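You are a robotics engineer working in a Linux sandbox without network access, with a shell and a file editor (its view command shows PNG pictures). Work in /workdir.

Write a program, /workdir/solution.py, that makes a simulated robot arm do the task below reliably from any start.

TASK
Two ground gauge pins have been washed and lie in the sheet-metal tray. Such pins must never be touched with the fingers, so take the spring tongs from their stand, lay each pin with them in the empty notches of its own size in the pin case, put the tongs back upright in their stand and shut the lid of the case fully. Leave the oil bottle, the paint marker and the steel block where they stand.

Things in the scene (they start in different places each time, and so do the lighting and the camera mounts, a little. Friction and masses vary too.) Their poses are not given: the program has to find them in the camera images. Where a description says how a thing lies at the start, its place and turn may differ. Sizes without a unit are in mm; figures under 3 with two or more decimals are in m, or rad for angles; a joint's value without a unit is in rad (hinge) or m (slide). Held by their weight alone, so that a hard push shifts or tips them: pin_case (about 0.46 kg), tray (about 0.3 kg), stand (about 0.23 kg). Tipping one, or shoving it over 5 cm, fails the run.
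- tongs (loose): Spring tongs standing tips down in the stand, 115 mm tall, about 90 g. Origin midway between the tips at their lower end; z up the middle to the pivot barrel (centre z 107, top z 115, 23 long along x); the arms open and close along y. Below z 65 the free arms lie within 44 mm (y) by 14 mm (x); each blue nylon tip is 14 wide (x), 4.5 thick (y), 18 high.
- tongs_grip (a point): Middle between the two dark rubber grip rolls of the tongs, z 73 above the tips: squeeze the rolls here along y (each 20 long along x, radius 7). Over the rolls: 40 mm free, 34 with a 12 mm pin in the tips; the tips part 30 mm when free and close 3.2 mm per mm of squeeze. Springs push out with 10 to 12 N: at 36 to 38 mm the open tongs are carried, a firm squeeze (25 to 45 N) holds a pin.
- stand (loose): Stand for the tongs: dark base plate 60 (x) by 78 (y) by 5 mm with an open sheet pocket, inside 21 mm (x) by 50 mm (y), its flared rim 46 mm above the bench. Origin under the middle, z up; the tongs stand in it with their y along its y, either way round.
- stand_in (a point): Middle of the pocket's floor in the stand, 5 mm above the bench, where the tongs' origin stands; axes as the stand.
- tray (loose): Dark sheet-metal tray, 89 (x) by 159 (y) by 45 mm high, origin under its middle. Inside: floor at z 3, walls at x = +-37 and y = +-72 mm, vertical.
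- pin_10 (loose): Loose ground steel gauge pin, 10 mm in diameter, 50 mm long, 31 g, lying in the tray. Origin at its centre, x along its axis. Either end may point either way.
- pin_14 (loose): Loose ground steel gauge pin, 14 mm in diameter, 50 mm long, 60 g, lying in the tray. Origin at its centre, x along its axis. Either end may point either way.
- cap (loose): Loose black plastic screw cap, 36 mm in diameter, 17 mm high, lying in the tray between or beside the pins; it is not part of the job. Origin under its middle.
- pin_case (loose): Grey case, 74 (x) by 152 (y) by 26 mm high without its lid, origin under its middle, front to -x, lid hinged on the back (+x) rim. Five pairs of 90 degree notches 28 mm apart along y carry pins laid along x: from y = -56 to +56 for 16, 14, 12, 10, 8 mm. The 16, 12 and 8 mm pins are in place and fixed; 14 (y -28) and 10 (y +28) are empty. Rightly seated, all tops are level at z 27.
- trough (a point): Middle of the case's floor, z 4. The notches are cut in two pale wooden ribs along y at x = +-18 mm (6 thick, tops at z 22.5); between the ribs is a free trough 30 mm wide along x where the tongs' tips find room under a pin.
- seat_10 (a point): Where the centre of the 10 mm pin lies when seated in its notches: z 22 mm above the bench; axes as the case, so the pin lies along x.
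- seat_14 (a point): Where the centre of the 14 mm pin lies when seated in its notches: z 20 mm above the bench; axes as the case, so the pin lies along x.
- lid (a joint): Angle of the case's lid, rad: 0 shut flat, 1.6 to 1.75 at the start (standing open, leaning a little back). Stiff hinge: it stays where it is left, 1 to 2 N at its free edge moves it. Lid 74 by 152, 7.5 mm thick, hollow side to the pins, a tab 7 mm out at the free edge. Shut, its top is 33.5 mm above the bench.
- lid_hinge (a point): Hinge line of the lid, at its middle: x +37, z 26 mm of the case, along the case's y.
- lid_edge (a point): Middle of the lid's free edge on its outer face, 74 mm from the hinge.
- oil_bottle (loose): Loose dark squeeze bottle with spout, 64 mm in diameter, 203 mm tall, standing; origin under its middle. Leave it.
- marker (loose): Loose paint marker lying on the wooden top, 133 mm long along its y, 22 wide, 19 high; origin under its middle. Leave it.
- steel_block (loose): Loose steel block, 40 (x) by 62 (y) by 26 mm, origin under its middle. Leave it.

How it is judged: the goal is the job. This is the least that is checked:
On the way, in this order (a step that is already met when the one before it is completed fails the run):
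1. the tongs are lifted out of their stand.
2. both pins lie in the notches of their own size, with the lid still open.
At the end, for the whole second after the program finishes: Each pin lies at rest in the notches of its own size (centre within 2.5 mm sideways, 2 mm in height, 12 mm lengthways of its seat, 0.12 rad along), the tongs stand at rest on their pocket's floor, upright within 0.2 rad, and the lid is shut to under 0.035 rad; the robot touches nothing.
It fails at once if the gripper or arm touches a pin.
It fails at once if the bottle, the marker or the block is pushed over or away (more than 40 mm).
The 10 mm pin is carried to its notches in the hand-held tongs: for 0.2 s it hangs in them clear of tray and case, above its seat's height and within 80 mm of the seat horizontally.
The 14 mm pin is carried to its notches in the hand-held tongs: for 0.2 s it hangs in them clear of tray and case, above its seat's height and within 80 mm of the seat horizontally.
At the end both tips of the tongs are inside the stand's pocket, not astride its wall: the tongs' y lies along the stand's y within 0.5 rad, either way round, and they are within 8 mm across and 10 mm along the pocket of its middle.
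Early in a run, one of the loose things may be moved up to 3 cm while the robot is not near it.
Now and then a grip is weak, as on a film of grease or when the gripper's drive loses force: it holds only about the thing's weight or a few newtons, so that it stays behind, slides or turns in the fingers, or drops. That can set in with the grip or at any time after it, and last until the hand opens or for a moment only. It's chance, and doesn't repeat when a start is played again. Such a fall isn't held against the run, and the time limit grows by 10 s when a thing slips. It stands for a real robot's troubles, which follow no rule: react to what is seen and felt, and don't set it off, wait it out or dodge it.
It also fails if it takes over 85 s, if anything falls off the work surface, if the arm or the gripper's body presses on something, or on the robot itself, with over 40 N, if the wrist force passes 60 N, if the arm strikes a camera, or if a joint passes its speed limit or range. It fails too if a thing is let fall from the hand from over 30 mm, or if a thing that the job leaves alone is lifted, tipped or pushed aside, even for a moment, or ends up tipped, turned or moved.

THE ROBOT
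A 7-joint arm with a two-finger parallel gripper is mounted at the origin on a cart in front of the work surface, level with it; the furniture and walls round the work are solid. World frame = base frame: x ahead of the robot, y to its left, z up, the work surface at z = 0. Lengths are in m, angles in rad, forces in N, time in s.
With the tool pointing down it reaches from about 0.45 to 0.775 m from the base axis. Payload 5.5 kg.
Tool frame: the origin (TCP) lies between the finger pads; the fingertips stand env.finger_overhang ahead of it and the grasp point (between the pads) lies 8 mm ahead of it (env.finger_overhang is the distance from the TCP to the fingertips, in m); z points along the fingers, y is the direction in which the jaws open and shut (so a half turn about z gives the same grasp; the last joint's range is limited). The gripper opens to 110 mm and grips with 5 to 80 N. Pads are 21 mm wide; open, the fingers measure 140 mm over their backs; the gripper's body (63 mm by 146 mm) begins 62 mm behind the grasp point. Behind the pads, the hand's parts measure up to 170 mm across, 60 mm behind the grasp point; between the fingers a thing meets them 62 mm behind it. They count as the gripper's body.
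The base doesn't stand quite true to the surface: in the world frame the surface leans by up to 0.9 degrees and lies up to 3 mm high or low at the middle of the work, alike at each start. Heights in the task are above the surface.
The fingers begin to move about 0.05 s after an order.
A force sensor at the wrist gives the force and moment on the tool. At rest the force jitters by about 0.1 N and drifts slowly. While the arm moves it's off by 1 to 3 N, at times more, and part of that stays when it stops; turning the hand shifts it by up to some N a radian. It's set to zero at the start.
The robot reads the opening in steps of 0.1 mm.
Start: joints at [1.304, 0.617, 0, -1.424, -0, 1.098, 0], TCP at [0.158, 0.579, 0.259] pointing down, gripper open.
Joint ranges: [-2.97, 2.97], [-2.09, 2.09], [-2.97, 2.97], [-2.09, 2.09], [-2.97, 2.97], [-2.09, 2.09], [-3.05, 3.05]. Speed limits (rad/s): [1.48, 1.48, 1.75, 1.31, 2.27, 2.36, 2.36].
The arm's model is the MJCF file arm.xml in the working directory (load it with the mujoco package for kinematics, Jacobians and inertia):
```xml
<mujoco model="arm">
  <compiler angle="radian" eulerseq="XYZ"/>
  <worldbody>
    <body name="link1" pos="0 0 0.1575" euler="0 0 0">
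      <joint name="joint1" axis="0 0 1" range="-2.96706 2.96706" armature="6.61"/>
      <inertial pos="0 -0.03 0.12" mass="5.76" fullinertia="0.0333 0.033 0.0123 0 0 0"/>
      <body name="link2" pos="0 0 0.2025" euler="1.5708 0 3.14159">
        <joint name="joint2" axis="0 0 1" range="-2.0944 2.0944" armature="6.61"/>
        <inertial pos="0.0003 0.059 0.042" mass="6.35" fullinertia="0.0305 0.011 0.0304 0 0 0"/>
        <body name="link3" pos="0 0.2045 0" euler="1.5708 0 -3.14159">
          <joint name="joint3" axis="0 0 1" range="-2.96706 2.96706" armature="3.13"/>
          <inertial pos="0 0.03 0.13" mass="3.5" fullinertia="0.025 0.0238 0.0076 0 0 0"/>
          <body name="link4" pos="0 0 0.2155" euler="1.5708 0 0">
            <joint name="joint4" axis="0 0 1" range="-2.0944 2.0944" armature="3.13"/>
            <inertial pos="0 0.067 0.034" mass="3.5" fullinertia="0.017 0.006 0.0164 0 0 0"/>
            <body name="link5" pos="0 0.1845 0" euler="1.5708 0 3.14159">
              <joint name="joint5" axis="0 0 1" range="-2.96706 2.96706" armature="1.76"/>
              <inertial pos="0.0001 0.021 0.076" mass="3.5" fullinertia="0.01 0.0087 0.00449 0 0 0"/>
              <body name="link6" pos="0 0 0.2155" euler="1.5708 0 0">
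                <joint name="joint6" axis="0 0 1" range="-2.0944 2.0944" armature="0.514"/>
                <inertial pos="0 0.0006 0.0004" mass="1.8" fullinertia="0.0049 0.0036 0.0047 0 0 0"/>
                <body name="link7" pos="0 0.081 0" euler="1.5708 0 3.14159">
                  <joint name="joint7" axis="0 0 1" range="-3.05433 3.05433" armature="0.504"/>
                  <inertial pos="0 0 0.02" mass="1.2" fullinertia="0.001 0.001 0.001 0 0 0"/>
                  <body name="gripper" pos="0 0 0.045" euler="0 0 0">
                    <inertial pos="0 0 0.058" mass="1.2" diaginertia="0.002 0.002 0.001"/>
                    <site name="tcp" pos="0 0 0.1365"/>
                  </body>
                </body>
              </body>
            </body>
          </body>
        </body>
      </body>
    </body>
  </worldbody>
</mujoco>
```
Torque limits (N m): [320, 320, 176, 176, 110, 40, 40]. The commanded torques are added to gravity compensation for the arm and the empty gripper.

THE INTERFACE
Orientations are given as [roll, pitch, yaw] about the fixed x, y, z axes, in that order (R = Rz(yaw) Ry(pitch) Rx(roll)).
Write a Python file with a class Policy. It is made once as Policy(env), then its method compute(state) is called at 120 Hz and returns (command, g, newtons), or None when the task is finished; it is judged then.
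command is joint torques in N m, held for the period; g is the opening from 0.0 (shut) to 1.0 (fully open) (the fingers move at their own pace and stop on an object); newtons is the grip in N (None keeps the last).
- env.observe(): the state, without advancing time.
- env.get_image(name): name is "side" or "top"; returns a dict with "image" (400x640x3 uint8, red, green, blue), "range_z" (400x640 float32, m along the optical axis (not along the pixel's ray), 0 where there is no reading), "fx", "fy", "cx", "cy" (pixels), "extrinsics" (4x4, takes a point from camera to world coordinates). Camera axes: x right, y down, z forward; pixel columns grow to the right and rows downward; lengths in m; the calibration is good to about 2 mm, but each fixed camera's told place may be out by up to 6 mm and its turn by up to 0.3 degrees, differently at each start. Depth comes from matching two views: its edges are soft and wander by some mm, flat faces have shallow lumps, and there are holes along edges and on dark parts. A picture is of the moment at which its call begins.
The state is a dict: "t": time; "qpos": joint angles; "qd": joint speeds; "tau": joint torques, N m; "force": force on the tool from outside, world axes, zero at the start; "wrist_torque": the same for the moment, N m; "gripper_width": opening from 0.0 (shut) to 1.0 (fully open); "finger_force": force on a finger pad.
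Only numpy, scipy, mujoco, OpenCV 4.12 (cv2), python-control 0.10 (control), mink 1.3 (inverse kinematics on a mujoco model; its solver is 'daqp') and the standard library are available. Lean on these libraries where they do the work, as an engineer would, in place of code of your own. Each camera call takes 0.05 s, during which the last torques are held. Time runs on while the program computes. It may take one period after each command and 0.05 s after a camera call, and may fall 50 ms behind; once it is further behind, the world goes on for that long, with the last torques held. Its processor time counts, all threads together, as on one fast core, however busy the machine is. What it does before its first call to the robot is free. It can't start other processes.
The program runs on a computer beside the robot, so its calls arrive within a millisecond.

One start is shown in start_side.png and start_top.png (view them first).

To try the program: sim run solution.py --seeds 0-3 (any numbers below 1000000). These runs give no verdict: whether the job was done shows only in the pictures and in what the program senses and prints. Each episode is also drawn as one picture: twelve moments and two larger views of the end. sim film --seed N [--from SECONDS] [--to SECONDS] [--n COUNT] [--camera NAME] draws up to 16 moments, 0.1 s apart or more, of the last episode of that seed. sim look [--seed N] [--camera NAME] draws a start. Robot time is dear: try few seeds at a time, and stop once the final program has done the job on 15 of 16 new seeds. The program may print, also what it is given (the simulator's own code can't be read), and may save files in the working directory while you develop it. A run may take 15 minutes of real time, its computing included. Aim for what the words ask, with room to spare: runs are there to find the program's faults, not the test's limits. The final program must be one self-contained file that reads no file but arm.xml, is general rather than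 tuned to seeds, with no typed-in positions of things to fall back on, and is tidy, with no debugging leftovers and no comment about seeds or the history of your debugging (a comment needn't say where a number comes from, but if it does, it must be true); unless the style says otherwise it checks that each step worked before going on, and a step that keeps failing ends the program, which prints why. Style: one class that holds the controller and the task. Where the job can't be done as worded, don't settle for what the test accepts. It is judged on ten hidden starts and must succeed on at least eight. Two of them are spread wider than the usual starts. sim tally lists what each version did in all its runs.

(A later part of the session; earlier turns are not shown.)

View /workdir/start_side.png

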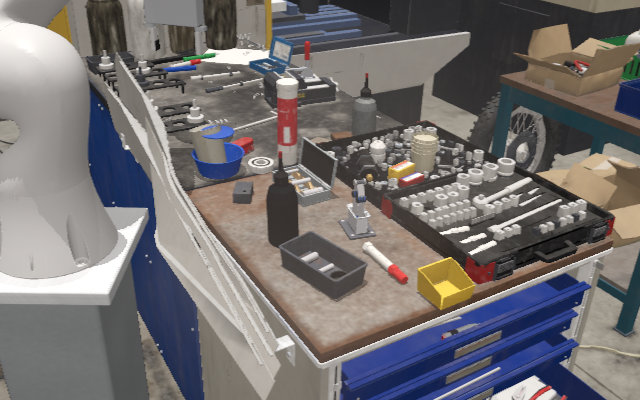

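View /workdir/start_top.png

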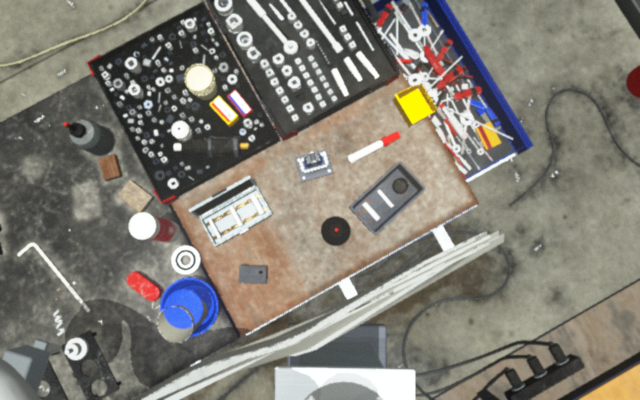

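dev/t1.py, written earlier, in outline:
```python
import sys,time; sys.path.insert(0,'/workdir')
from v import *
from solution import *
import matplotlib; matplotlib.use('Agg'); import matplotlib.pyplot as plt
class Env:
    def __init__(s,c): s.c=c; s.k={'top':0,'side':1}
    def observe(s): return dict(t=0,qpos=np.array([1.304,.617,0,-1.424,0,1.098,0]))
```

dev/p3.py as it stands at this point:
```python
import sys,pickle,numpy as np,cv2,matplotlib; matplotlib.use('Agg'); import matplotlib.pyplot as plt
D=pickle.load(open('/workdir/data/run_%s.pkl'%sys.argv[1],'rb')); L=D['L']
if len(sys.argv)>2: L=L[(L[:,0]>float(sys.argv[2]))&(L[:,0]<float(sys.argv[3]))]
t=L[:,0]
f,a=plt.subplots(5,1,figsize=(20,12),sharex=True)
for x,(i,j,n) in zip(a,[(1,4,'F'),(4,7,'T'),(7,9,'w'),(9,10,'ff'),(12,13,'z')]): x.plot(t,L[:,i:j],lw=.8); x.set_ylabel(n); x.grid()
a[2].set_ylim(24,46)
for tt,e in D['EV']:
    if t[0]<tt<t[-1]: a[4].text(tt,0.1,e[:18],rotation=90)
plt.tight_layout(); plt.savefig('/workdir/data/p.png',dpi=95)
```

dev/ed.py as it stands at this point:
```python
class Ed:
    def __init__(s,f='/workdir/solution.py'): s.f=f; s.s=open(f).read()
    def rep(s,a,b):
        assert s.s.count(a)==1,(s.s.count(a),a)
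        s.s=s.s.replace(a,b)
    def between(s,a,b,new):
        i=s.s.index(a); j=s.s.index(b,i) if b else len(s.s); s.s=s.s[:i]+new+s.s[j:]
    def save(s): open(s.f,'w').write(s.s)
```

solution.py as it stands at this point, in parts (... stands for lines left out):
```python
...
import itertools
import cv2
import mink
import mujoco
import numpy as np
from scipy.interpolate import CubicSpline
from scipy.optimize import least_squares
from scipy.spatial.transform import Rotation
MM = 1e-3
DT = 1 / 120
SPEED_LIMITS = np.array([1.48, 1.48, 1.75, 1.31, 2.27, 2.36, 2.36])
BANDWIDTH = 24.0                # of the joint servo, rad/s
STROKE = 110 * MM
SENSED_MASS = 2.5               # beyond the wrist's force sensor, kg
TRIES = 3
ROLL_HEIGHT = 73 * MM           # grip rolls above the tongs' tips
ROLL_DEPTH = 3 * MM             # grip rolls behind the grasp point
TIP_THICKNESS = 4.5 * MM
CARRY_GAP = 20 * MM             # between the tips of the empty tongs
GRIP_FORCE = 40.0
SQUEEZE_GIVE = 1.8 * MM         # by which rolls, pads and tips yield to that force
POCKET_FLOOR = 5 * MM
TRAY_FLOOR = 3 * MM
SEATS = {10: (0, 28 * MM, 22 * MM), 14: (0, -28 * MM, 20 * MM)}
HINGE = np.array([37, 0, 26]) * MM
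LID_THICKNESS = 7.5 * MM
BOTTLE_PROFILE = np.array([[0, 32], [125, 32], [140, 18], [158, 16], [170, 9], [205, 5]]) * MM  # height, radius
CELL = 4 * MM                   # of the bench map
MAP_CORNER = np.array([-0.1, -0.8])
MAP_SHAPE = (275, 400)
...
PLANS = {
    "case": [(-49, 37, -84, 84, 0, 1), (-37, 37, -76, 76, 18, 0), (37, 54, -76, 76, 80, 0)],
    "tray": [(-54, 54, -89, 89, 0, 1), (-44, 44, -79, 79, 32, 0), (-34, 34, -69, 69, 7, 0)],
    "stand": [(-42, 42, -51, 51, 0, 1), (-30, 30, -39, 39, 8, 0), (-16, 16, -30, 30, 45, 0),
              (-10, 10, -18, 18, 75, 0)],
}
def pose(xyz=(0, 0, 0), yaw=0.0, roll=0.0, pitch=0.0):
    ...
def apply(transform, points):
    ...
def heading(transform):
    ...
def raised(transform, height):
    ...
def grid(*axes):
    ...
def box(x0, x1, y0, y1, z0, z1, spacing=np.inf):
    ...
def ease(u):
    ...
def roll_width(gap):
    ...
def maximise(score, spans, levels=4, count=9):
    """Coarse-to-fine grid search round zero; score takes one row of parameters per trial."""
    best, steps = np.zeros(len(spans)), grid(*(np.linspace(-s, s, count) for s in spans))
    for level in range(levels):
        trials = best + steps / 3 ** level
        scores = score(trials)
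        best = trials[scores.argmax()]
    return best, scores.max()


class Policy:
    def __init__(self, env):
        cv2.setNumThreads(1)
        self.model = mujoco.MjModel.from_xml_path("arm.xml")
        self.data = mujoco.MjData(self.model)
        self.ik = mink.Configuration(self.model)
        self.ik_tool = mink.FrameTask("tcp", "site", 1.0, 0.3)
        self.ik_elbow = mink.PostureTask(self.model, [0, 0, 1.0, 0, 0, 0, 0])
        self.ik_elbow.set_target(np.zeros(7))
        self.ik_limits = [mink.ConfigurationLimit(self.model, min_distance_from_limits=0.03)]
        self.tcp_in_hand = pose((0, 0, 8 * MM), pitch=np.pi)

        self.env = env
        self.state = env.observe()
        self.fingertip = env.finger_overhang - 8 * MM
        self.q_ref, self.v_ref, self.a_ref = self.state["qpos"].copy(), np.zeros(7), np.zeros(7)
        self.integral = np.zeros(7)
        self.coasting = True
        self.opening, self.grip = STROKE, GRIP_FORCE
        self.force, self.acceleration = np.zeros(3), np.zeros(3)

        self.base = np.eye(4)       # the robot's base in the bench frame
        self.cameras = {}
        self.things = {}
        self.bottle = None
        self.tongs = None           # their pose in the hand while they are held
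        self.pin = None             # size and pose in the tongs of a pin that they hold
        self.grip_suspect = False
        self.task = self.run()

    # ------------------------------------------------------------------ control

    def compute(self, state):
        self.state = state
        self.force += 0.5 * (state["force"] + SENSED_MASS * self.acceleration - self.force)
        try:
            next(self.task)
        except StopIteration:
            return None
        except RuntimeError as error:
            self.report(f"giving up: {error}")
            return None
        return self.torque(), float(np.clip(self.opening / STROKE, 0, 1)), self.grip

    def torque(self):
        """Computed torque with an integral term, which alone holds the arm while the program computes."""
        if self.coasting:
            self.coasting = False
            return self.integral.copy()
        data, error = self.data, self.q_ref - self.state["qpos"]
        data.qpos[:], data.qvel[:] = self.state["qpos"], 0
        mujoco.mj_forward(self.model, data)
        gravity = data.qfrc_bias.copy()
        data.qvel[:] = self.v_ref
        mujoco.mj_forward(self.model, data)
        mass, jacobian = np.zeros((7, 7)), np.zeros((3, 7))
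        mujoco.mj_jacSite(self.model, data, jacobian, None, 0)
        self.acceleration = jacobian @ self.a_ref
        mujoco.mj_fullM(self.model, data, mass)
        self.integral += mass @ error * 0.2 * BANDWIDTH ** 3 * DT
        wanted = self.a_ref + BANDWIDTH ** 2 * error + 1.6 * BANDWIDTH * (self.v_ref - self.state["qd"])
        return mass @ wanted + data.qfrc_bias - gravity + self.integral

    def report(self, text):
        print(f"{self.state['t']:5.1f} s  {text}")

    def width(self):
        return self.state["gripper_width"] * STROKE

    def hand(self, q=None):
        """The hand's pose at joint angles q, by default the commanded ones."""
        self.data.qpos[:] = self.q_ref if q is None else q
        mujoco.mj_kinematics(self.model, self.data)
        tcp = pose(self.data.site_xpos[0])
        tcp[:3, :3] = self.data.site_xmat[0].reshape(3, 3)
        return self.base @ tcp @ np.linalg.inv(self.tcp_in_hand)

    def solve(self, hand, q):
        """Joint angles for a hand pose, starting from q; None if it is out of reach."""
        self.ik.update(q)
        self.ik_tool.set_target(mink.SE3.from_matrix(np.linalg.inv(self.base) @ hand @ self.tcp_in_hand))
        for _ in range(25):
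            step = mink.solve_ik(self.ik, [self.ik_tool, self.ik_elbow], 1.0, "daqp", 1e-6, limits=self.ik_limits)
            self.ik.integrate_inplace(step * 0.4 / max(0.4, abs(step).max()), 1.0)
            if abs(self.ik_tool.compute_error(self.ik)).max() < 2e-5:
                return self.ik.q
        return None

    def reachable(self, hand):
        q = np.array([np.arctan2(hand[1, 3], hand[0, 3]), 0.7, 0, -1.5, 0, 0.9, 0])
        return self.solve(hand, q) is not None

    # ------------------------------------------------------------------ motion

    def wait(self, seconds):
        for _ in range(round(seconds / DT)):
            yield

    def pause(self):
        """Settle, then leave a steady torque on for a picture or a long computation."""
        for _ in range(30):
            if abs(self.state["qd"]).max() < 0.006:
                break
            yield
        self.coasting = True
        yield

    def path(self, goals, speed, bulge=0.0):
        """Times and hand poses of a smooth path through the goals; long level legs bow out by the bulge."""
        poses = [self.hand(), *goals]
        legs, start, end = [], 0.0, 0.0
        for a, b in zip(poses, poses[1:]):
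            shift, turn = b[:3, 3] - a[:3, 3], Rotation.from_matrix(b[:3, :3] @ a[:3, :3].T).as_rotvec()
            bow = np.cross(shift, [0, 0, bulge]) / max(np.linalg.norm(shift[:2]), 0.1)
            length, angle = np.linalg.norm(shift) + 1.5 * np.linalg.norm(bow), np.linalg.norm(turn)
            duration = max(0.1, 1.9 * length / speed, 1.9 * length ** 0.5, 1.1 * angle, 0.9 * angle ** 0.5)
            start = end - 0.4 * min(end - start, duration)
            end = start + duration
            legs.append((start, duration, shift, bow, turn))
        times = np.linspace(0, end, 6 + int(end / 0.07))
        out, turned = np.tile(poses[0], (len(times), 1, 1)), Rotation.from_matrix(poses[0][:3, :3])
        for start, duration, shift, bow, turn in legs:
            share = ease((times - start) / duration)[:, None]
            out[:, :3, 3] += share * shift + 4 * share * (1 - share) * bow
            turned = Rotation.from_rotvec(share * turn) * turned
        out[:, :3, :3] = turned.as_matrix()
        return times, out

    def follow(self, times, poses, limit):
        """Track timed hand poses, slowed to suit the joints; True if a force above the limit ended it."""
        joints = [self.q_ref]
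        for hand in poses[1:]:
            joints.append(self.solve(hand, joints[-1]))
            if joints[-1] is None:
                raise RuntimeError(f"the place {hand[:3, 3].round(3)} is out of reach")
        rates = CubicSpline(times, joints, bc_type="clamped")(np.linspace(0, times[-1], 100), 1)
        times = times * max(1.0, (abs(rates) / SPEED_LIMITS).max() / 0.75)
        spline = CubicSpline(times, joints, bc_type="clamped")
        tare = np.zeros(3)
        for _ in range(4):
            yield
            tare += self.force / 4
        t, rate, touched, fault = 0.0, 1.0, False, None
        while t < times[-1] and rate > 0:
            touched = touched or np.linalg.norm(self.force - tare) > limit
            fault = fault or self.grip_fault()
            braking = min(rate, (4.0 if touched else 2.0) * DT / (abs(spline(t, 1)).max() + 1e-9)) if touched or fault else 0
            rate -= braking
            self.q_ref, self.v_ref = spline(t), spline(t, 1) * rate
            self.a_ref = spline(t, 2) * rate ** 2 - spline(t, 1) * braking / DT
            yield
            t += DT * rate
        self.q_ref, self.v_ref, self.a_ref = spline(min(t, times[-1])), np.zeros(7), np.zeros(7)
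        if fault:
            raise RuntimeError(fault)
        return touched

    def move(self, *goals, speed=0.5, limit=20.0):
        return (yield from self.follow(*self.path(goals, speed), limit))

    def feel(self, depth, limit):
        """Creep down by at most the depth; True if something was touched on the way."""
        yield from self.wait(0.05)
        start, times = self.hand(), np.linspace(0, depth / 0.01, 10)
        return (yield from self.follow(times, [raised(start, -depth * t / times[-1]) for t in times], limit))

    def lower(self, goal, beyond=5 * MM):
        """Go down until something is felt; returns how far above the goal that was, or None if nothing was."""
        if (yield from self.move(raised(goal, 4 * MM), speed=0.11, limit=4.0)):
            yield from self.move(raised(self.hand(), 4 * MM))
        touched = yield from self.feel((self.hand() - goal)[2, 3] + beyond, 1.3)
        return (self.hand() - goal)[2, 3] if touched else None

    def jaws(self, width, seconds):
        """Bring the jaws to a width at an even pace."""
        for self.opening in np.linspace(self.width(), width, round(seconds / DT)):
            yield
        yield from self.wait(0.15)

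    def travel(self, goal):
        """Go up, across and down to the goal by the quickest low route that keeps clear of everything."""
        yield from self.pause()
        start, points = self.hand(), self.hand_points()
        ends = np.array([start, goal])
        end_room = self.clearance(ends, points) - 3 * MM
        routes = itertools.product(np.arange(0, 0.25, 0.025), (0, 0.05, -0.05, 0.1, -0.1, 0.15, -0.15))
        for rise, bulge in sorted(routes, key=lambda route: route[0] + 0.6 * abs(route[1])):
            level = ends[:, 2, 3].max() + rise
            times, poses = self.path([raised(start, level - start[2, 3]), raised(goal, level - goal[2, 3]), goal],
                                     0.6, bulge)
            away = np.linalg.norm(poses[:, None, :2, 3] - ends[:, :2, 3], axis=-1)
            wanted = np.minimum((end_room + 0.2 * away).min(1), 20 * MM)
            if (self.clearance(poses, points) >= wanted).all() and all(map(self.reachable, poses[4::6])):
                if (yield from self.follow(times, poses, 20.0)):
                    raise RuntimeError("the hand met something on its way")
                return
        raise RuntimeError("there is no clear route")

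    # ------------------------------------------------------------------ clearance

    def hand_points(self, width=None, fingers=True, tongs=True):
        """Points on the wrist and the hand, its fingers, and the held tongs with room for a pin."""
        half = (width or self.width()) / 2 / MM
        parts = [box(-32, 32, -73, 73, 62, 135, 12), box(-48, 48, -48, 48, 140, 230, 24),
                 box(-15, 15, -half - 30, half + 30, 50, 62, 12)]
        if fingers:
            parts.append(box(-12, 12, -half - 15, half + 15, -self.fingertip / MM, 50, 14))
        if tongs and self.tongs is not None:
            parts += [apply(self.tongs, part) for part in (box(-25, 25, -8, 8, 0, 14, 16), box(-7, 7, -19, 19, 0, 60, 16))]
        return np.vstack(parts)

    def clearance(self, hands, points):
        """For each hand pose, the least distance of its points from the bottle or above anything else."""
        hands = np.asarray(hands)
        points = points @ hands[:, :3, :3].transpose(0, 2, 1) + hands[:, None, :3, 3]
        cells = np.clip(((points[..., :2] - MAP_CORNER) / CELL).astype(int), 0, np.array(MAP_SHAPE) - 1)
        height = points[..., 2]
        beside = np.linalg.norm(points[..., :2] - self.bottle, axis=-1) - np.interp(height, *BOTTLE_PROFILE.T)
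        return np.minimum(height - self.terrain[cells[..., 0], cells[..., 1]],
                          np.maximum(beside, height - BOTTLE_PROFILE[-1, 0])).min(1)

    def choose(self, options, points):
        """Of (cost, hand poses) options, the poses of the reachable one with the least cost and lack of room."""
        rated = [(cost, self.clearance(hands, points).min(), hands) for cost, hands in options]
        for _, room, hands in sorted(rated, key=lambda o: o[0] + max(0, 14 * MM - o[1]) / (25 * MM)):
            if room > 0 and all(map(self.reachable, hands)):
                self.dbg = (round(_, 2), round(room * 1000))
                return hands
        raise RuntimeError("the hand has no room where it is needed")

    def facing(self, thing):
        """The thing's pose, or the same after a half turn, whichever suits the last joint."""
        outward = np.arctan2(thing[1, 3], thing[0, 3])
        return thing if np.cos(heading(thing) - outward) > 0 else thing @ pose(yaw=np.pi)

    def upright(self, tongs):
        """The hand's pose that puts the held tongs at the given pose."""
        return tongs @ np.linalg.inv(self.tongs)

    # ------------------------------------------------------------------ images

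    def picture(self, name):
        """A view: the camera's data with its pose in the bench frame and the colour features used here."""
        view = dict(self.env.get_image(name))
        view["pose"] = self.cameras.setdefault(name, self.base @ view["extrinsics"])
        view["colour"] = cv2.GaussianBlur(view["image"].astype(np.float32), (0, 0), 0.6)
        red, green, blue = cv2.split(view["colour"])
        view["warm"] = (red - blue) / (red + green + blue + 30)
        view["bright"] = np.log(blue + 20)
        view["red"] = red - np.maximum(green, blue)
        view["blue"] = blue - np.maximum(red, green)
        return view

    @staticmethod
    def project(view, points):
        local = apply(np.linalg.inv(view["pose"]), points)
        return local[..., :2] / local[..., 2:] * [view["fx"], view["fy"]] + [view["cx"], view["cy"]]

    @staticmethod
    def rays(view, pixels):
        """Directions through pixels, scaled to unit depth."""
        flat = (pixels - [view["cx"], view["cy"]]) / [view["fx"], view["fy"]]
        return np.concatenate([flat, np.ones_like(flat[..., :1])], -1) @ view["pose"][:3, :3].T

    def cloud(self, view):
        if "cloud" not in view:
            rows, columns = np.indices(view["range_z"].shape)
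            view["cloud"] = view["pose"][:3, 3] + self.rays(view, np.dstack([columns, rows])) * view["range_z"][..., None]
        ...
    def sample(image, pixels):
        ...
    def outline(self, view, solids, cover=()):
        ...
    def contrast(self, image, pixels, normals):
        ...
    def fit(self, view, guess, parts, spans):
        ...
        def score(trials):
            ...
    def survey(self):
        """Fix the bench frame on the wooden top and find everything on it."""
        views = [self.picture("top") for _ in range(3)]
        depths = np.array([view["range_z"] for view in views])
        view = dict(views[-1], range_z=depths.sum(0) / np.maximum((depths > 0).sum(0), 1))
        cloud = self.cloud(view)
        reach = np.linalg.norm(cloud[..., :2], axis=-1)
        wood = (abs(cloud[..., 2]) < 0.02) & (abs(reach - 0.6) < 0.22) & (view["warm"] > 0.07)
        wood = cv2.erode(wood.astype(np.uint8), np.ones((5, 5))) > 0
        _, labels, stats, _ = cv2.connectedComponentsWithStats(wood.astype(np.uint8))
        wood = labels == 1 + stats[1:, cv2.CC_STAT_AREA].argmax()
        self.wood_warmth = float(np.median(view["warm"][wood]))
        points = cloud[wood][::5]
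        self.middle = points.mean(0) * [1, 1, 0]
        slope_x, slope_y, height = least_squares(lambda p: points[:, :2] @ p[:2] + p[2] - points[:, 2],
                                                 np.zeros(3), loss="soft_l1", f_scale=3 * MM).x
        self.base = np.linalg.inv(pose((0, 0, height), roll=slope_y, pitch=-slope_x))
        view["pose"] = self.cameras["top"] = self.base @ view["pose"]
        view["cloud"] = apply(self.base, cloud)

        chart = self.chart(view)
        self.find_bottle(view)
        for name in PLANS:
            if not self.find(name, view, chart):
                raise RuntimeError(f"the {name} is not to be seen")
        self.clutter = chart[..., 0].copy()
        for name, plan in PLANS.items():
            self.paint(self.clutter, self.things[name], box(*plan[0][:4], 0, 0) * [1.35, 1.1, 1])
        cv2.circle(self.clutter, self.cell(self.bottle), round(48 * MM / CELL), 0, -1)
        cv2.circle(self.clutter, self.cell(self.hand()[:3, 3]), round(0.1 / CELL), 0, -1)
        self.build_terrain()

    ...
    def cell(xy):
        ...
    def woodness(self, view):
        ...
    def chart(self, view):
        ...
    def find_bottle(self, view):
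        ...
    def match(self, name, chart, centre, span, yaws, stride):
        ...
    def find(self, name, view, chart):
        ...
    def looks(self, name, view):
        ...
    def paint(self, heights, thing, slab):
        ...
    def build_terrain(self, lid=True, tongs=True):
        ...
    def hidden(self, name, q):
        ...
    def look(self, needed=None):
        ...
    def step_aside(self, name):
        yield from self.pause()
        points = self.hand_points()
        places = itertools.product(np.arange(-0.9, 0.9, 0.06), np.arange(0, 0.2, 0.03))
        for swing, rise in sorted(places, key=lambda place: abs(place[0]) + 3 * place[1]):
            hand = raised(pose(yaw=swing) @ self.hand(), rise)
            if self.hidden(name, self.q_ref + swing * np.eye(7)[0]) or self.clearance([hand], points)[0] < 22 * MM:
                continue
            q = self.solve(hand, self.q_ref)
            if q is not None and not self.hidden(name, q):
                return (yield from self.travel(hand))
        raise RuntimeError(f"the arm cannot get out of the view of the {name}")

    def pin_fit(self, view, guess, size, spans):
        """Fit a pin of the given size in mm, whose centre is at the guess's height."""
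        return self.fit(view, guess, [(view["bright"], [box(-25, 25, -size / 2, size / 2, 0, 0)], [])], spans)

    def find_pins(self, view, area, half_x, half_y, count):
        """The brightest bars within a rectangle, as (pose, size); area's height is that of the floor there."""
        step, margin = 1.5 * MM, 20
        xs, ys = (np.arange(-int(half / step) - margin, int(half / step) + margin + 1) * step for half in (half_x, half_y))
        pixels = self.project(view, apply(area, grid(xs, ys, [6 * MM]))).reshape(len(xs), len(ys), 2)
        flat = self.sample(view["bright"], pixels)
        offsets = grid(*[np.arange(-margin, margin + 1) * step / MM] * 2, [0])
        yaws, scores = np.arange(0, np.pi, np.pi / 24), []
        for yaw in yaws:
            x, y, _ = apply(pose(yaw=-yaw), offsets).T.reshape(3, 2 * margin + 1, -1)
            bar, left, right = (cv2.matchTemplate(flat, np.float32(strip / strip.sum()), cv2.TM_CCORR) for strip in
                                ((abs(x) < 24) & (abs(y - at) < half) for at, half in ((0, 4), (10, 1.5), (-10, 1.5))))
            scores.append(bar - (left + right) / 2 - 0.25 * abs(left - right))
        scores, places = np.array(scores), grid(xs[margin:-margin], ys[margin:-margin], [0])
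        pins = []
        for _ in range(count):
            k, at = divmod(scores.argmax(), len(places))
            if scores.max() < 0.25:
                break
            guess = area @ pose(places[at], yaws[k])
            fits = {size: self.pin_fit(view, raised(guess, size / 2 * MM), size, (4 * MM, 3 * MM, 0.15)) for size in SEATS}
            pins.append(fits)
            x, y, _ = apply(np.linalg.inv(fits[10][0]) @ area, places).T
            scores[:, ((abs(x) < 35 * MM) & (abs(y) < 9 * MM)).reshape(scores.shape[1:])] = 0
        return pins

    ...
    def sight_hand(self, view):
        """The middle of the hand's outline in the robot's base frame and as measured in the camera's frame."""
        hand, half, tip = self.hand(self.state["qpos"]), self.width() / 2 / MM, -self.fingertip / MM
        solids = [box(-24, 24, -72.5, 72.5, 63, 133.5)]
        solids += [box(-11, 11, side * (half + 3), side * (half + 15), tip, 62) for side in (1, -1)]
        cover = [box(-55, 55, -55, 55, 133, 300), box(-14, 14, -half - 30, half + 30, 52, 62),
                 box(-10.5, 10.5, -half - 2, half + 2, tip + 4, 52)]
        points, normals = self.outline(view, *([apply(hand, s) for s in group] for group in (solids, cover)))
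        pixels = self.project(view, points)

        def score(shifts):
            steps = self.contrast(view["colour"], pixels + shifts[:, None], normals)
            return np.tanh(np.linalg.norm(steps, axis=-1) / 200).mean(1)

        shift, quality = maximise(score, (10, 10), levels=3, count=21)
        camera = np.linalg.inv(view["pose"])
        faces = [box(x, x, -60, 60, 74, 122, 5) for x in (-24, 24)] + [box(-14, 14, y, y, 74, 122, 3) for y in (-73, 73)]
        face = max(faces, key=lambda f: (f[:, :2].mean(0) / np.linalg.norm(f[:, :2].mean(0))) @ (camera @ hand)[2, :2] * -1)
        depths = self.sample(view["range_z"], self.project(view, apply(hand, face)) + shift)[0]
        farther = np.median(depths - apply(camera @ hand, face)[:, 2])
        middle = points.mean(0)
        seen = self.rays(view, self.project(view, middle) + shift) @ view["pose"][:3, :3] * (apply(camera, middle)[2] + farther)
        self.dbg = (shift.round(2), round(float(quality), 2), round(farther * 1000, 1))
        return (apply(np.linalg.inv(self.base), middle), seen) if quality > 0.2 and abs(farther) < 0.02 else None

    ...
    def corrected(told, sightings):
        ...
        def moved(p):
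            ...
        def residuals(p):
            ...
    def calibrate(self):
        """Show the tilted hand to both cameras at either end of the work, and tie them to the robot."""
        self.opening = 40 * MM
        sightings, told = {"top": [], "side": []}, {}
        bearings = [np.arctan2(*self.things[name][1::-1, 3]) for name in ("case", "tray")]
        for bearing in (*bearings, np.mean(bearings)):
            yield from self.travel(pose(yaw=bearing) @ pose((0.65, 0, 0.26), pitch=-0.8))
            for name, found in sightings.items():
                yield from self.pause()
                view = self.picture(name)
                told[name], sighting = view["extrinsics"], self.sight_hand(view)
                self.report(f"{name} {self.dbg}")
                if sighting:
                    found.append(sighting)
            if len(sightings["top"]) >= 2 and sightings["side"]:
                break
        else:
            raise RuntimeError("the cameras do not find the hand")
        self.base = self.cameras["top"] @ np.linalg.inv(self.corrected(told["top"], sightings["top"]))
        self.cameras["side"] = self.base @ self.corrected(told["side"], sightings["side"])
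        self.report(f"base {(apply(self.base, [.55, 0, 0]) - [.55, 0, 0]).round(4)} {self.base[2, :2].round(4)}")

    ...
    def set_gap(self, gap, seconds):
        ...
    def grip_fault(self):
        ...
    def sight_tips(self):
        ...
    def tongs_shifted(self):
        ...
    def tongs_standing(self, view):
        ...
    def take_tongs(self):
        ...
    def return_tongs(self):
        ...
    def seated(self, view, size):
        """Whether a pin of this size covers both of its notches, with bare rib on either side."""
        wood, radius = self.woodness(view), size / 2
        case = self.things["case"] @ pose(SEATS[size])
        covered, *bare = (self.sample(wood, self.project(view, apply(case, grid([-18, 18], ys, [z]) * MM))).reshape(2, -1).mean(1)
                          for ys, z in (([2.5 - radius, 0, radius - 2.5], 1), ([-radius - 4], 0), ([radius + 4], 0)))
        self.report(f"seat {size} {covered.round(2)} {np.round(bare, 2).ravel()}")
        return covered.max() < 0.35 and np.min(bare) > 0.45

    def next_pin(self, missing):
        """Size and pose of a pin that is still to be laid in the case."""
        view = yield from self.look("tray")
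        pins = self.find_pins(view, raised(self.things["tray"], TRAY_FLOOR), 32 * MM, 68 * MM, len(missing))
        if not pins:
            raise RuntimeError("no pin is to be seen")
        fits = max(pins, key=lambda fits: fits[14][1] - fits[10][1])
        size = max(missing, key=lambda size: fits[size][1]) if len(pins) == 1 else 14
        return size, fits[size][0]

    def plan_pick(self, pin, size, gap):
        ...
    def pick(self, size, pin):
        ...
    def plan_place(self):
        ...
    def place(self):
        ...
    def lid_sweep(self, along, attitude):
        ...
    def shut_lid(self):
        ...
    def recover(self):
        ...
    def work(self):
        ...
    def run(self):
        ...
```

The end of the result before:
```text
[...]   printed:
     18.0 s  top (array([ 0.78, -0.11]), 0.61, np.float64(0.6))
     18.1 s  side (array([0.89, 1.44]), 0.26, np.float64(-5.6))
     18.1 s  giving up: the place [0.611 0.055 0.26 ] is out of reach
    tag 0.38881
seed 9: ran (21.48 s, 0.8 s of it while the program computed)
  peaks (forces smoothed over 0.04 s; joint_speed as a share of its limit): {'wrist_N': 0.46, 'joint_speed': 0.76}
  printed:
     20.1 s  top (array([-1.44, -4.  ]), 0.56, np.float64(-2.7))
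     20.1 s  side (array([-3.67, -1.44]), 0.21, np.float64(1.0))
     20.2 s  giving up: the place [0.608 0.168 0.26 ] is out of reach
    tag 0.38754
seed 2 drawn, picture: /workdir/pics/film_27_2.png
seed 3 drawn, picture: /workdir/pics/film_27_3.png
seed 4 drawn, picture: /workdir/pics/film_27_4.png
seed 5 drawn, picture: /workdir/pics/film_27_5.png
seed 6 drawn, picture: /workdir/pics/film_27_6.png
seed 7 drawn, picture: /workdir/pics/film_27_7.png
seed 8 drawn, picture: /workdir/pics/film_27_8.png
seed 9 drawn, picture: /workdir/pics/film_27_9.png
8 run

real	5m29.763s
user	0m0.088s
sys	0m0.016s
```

```bash
cd /workdir; ls data/run*; cat > dev/t4.py <<'E'
from t1 import *
p=Policy(Env(None))
for r,z,pi in [(.63,.255,.65),(.66,.26,.65),(.68,.27,.68),(.7,.27,.7),(.65,.26,.8),(.68,.3,.72)]:
    print(r,z,pi,p.solve(pose((r,0,z),pitch=-pi),np.array([0,.7,0,-1.5,0,.9,0])).round(2))
E
python dev/t4.py; python dev/p3.py 0.41485 76 85 || true
```

View /workdir/pics/film_27_3.png

```text
data/run_0.38754.pkl
data/run_0.38881.pkl
data/run_0.38993.pkl
data/run_0.39771.pkl
data/run_0.39960.pkl
data/run_0.41332.pkl
data/run_0.41464.pkl
data/run_0.41551.pkl
0.63 0.255 0.65 [-0.    0.43 -0.   -1.89 -0.    0.17  0.  ]
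0.66 0.26 0.65 [-0.    0.47 -0.   -1.8  -0.    0.22  0.  ]
0.68 0.27 0.68 [ 0.    0.49 -0.   -1.76 -0.    0.22  0.  ]
0.7 0.27 0.7 [ 0.    0.53 -0.   -1.71 -0.    0.21  0.  ]
0.65 0.26 0.8 [-0.    0.45 -0.   -1.94  0.   -0.04 -0.  ]
0.68 0.3 0.72 [-0.    0.44 -0.   -1.76 -0.    0.22  0.  ]
Traceback (most recent call last):
  File "/workdir/dev/p3.py", line 2, in <module>
    D=pickle.load(open('/workdir/data/run_%s.pkl'%sys.argv[1],'rb')); L=D['L']
                  ~~~~^^^^^^^^^^^^^^^^^^^^^^^^^^^^^^^^^^^^^^^^^^^^^
FileNotFoundError: [Errno 2] No such file or directory: '/workdir/data/run_0.41485.pkl'
```

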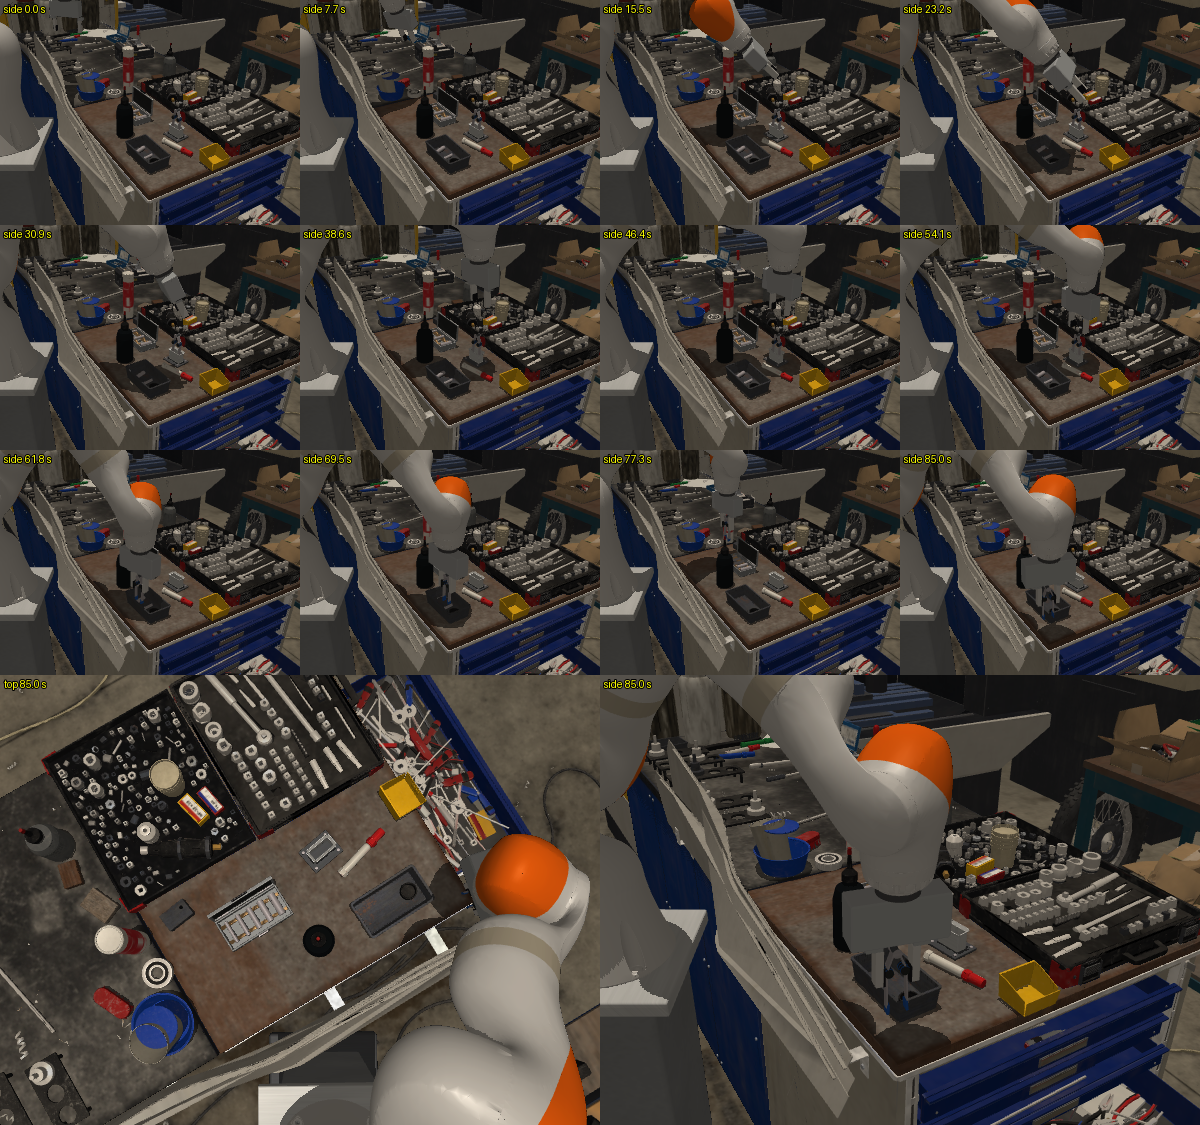

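```bash
cd /workdir/dev; cat > e2.py <<'E'
from ed import *
e=Ed()
e.rep('''        self.data = mujoco.MjData(self.model)
''','''        self.model.jnt_range[5, 0] = 0.12       # keeps the wrist off its singularity
        self.data = mujoco.MjData(self.model)
''')
e.rep('pose((0.65, 0, 0.26), pitch=-0.8)','pose((0.66, 0, 0.26), pitch=-0.63)')
e.between('        faces = [box(x','        depths = self.sample','''        eye = apply(np.linalg.inv(hand), view["pose"][:3, 3])
        face = grid([np.sign(eye[0]) * 24], [-58, -52, -46, 46, 52, 58], np.arange(84, 116, 4)) * MM
        if abs(eye[1]) > abs(eye[0]):
            face = grid(np.arange(-12, 13, 4), [np.sign(eye[1]) * 72.5], np.arange(80, 120, 4)) * MM
''')
e.rep('''        view["cloud"] = apply(self.base, cloud)
''','''        view["cloud"] = apply(self.base, cloud)
        self.top = cv2.convexHull(view["cloud"][wood][:, :2].astype(np.float32))
''')
e.between('        routes = itertools','    # ------------------------------------------------------------------ clearance','''        routes = []
        for bulge in (0, 0.05, -0.05, 0.1, -0.1, 0.15, -0.15):
            middle = ends[:, :3, 3].mean(0) + self.bow((goal - start)[:3, 3], bulge)
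            routes += [(rise + 0.5 * abs(bulge) + 2 * self.overhang(middle), rise, bulge) for rise in np.arange(0, 0.25, 0.025)]
        for _, rise, bulge in sorted(routes):
            level = ends[:, 2, 3].max() + rise
            times, poses = self.path([raised(start, level - start[2, 3]), raised(goal, level - goal[2, 3]), goal],
                                     0.6, bulge)
            away = np.linalg.norm(poses[:, None, :2, 3] - ends[:, :2, 3], axis=-1)
            wanted = np.minimum((end_room + 0.2 * away).min(1), 20 * MM)
            if (self.clearance(poses[::3], points) < wanted[::3]).any() or (self.clearance(poses, points) < wanted).any():
                continue
            if all(map(self.reachable, poses[::3])):
                if (yield from self.follow(times, poses, 20.0)):
                    raise RuntimeError("the hand met something on its way")
                return
        raise RuntimeError("there is no clear route")

''')
e.rep('''            bow = np.cross(shift, [0, 0, bulge]) / max(np.linalg.norm(shift[:2]), 0.1)
''','''            bow = self.bow(shift, bulge)
''')
e.rep('''    def path(self''','''    @staticmethod
    def bow(shift, bulge):
        return np.cross(shift, [0, 0, bulge]) / max(np.linalg.norm(shift[:2]), 0.1)

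    def path(self''')
e.rep('''    def choose(self''','''    def overhang(self, place):
        """How far a place is out from the inner part of the wooden top, when there is something to drop."""
        inside = cv2.pointPolygonTest(self.top, tuple(map(float, place[:2])), True)
        return 0.0 if self.tongs is None else max(0.0, 0.06 - inside)

    def choose(self''')
e.between('        places = itertools.product(np.arange(-0.9','            if self.hidden(name, self.q_ref + swing','''        start, places = self.hand(), []
        for swing, rise in itertools.product(np.arange(-0.9, 0.9, 0.06), np.arange(0, 0.2, 0.03)):
            hand = raised(pose(yaw=swing) @ start, rise)
            places.append((abs(swing) + 3 * rise + 8 * self.overhang(hand[:3, 3]), swing, hand))
        for _, swing, hand in sorted(places, key=lambda place: place[0]):
''')
e.between('        wood, radius = self.woodness','    def next_pin','''        def warmth(y, z):
            return self.sample(view["warm"], self.project(view, apply(self.things["case"], grid([-18, 18], y, [z]) * MM))).reshape(2, -1)

        middle, radius = SEATS[size][1] / MM, size / 2
        steel = warmth([-2, 0, 2], 24).mean()
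        covered = warmth(middle + np.array([2.5 - radius, 0, radius - 2.5]), 23).mean(1) - steel
        bare = warmth(middle + np.array([-radius - 4, radius + 4]), 21) - steel
        self.report(f"seat {size} {covered.round(2)} {np.round(bare, 2).ravel()}")
        return covered.max() < 0.03 and bare.min() > 0.05

''')
e.rep('''            pins.append(fits)
''','''            if self.like_pin(view, *max(((fit[0], size) for size, fit in fits.items()), key=lambda f: fits[f[1]][1])):
                pins.append(fits)
''')
e.rep('''    def find_pins(''','''    def like_pin(self, view, pin, size):
        """Whether a bar is colourless and brighter than what lies on both its sides and beyond both its ends."""
        def mean(feature, xs, ys):
            return self.sample(view[feature], self.project(view, apply(pin, grid(xs, ys, [0]) * MM))).mean()

        along, aside = np.linspace(-20, 20, 9), size / 2 + 3.5
        steps = [mean("bright", along, [0]) - mean("bright", along, [y]) for y in (-aside, aside)]
        steps += [mean("bright", [20 * end], [-2, 2]) - mean("bright", [29 * end], [-2, 2]) for end in (-1, 1)]
        self.report(f"like {np.round(steps, 2)} {mean('warm', along, [0]) - self.wood_warmth:.2f}")
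        return min(steps[:2]) > 0.25 and min(steps[2:]) > 0.1 and mean("warm", along, [0]) < self.wood_warmth - 0.04

    def find_pins(''')
e.save()
E
python e2.py; cat > dry.py <<'E'
from t1 import *
import solution, traceback
from multiprocessing import Pool
class Dry(Policy):
    def report(s,t): s.out.append(f'{s.T:5.1f} {t}')
    def picture(s,n): s.T+=.05; return super().picture(n)
    def width(s): return s.w if s.w else s.opening
    def grip_fault(s): return None
    def hidden_real(s): pass
    def sight_hand(s,v):
        s.dbg=''; p=apply(np.linalg.inv(s.base),s.hand()[:3,3]); return p,apply(np.linalg.inv(v['extrinsics']),p)
    def tongs_shifted(s): yield; return False
    def seated(s,v,z): return True
    def feel(s,d,l):
        s.T+=.5; s.q_ref=s.solve(raised(s.hand(),-.004 if l<3 else -.005),s.q_ref); yield; return True
    def jaws(s,w,t):
        s.opening=w; s.T+=t+.15; s.w=roll_width(s.size*MM)-SQUEEZE_GIVE if w<.03 else None; yield
    def pick(s,size,pin): s.size=size; yield from super().pick(size,pin)
    def next_pin(s,missing):
        v=yield from s.look('tray'); pins=s.find_pins(v,raised(s.things['tray'],.003),.032,.068,2); z=max(missing); assert len(pins)==2
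        return z,max(pins,key=lambda f:f[z][1]-f[24-z][1])[z][0]
    def follow(s,times,poses,limit):
        J=[s.q_ref]
        for h in poses[1:]:
            J.append(s.solve(h,J[-1]))
            if J[-1] is None: raise RuntimeError(f'unreachable {h[:3,3]}')
        r=CubicSpline(times,J,bc_type='clamped')(np.linspace(0,times[-1],100),1); k=max(1,(abs(r)/SPEED_LIMITS).max()/.75)
        if k>1.4: s.report(f'SLOW {k:.1f}')
        s.T+=times[-1]*k; s.q_ref=J[-1]; s.state['qpos']=J[-1]
        if s.tongs is not None: s.hi=max(s.hi,poses[:,2,3].max()-.07); s.oh=max(s.oh,max(s.overhang(p[:3,3]) for p in poses))
        yield; return False
def one(k):
    p=Dry(Env(load()[k])); p.out=[]; p.T=0; p.w=None; p.hi=0; p.oh=0; p.state.update(qd=np.zeros(7),finger_force=11); t=time.process_time(); mx=0
    try:
        t0=None
        for _ in p.task:
            t1=time.process_time(); mx=max(mx,t1-t0 if t0 else 0); t0=t1
    except Exception as ex: p.out.append(traceback.format_exc()[-400:])
    keep=[o for o in p.out if any(w in o for w in('pick','place','stand (','lid (','SLOW','again','Error','done'))]
    return f'{k} cpu {time.process_time()-t:.1f} max {mx:.1f} hi {p.hi:.2f} oh {p.oh:.2f} | '+' |'.join(keep).replace('np.float64','')
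if __name__=='__main__':
    ks=eval(sys.argv[1]) if len(sys.argv)>1 else range(len(load()))
    for r in Pool(4).map(one,ks): print(r)
E
cd ..; OMP_NUM_THREADS=1 python dev/dry.py
```

```text
0 cpu 8.6 max 0.7 hi 0.09 oh 0.01 |   3.6 stand (0, 79) |  8.9 pick 14 (0.0, 15) | 13.2 place ((0.0), 38) | 17.0 pick 10 (0.0, 15) | 21.6 place ((0.0), 42) | 32.9 lid (0.0, 67) | 38.4 done
1 cpu 7.5 max 0.6 hi 0.15 oh 0.00 |   3.6 stand (0, 57) |  9.0 pick 14 (0.0, 15) | 13.8 place ((0.0), 38) | 18.2 pick 10 (0.0, 15) | 23.5 place ((0.0), 42) | 36.3 lid (0.0, 54) | 41.8 done
2 cpu 8.1 max 0.6 hi 0.15 oh 0.03 |   3.7 stand (0, 79) |  9.4 pick 14 (0.0, 15) | 13.9 place ((0.0), 38) | 18.1 pick 10 (0.0, 15) | 23.2 place ((0.0), 42) | 34.3 lid (0.0, 32) | 40.2 done
3 cpu 6.0 max 0.7 hi 0.08 oh 0.01 |   3.7 stand (0.15, 15) |  8.9 pick 14 (0.0, 13) | 13.4 the hand has no room where it is needed; trying again | 13.7 the hand has no room where it is needed; trying again |plan_place()
                 ~~~~~~~~~~~~~~~^^
  File "/workdir/solution.py", line 902, in plan_place
    return self.choose(options, self.hand_points(tongs=False))
           ~~~~~~~~~~~^^^^^^^^^^^^^^^^^^^^^^^^^^^^^^^^^^^^^^^^
  File "/workdir/solution.py", line 344, in choose
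    raise RuntimeError("the hand has no room where it is needed")
RuntimeError: the hand has no room where it is needed

4 cpu 8.8 max 0.6 hi 0.16 oh 0.04 |   3.5 stand (0, 29) |  9.1 pick 14 (0.0, 15) | 13.6 place ((0.0), 38) | 17.2 pick 10 (0.0, 15) | 21.7 place ((0.0), 42) | 33.2 lid (0.0, 56) | 38.7 done
5 cpu 8.5 max 0.6 hi 0.15 oh 0.02 |   4.1 stand (0, 79) |  9.7 pick 14 (0.0, 15) | 14.2 place ((0.0), 24) | 18.5 pick 10 (0.0, 15) | 23.7 place ((0.0), 42) | 35.7 lid (0.0, 24) | 41.6 done
6 cpu 7.8 max 0.7 hi 0.15 oh 0.03 |   3.7 stand (0, 21) | 10.2 pick 14 (0.0, 15) | 15.9 place ((0.0), 38) | 20.0 pick 10 (0.0, 15) | 24.9 place ((0.0), 42) | 36.6 lid (0.38, 29) | 43.2 done
7 cpu 6.0 max 0.4 hi 0.16 oh 0.00 |   3.9 stand (0, 50) | 10.0 pick 14 (0.0, 15) | 14.6 place ((0.0), 38) | 18.4 pick 10 (0.0, 15) | 23.0 place ((0.0), 42) | 34.8 lid (0.0, 76) | 41.1 done
8 cpu 9.1 max 0.7 hi 0.15 oh 0.03 |   3.8 stand (0, 79) |  9.1 pick 14 (0.0, 15) | 13.8 place ((0.15), 14) | 18.3 pick 10 (0.0, 15) | 23.5 place ((0.0), 42) | 35.0 lid (0.18, 45) | 40.6 done
9 cpu 9.5 max 0.8 hi 0.15 oh 0.06 |   3.9 stand (0, 57) |  9.0 pick 14 (0.0, 15) | 13.4 place ((0.0), 38) | 18.1 pick 10 (0.0, 15) | 23.4 place ((0.0), 42) | 35.1 lid (0.0, 59) | 40.4 done
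10 cpu 6.5 max 0.6 hi 0.09 oh 0.01 |   4.3 stand (0, 78) |  9.6 pick 14 (0.0, 15) |  9.6 SLOW 1.6 | 14.4 place ((0.0), 38) | 14.4 SLOW 1.5 | 19.4 pick 10 (0.0, 15) | 24.6 place ((0.0), 42) | 36.5 lid (0.0, 57) | 42.9 done
11 cpu 7.7 max 0.6 hi 0.16 oh 0.01 |   3.6 stand (0, 53) |  9.3 pick 14 (0.21, 12) | 14.0 place ((0.01), 39) | 18.2 pick 10 (0.0, 15) | 23.3 place ((0.0), 42) | 35.6 lid (0.0, 59) | 40.9 done
12 cpu 7.3 max 0.7 hi 0.12 oh 0.06 |   3.8 stand (0, 48) | 10.3 pick 14 (0.0, 15) | 15.3 place ((0.0), 38) | 19.2 pick 10 (0.0, 15) | 23.8 place ((0.0), 42) | 35.5 lid (0.0, 70) | 41.5 done
13 cpu 7.5 max 0.6 hi 0.13 oh 0.08 |   4.2 stand (0, 79) |  9.8 pick 14 (0.0, 15) | 14.4 place ((0.0), 38) | 18.3 pick 10 (0.0, 15) | 22.9 place ((0.0), 42) | 34.8 lid (0.0, 56) | 40.1 done
14 cpu 7.8 max 0.6 hi 0.09 oh 0.01 |   3.7 stand (0, 42) |  9.0 pick 14 (0.0, 15) | 13.4 place ((0.0), 38) | 17.3 pick 10 (0.0, 15) | 21.9 place ((0.0), 42) | 32.9 lid (0.0, 56) | 38.2 done
15 cpu 7.6 max 0.5 hi 0.08 oh 0.05 |   4.2 stand (0, 75) |  9.5 pick 14 (0.0, 15) | 13.9 place ((0.0), 25) | 17.6 pick 10 (0.0, 15) | 22.3 place ((0.0), 42) | 33.3 lid (0.0, 37) | 39.4 done
```

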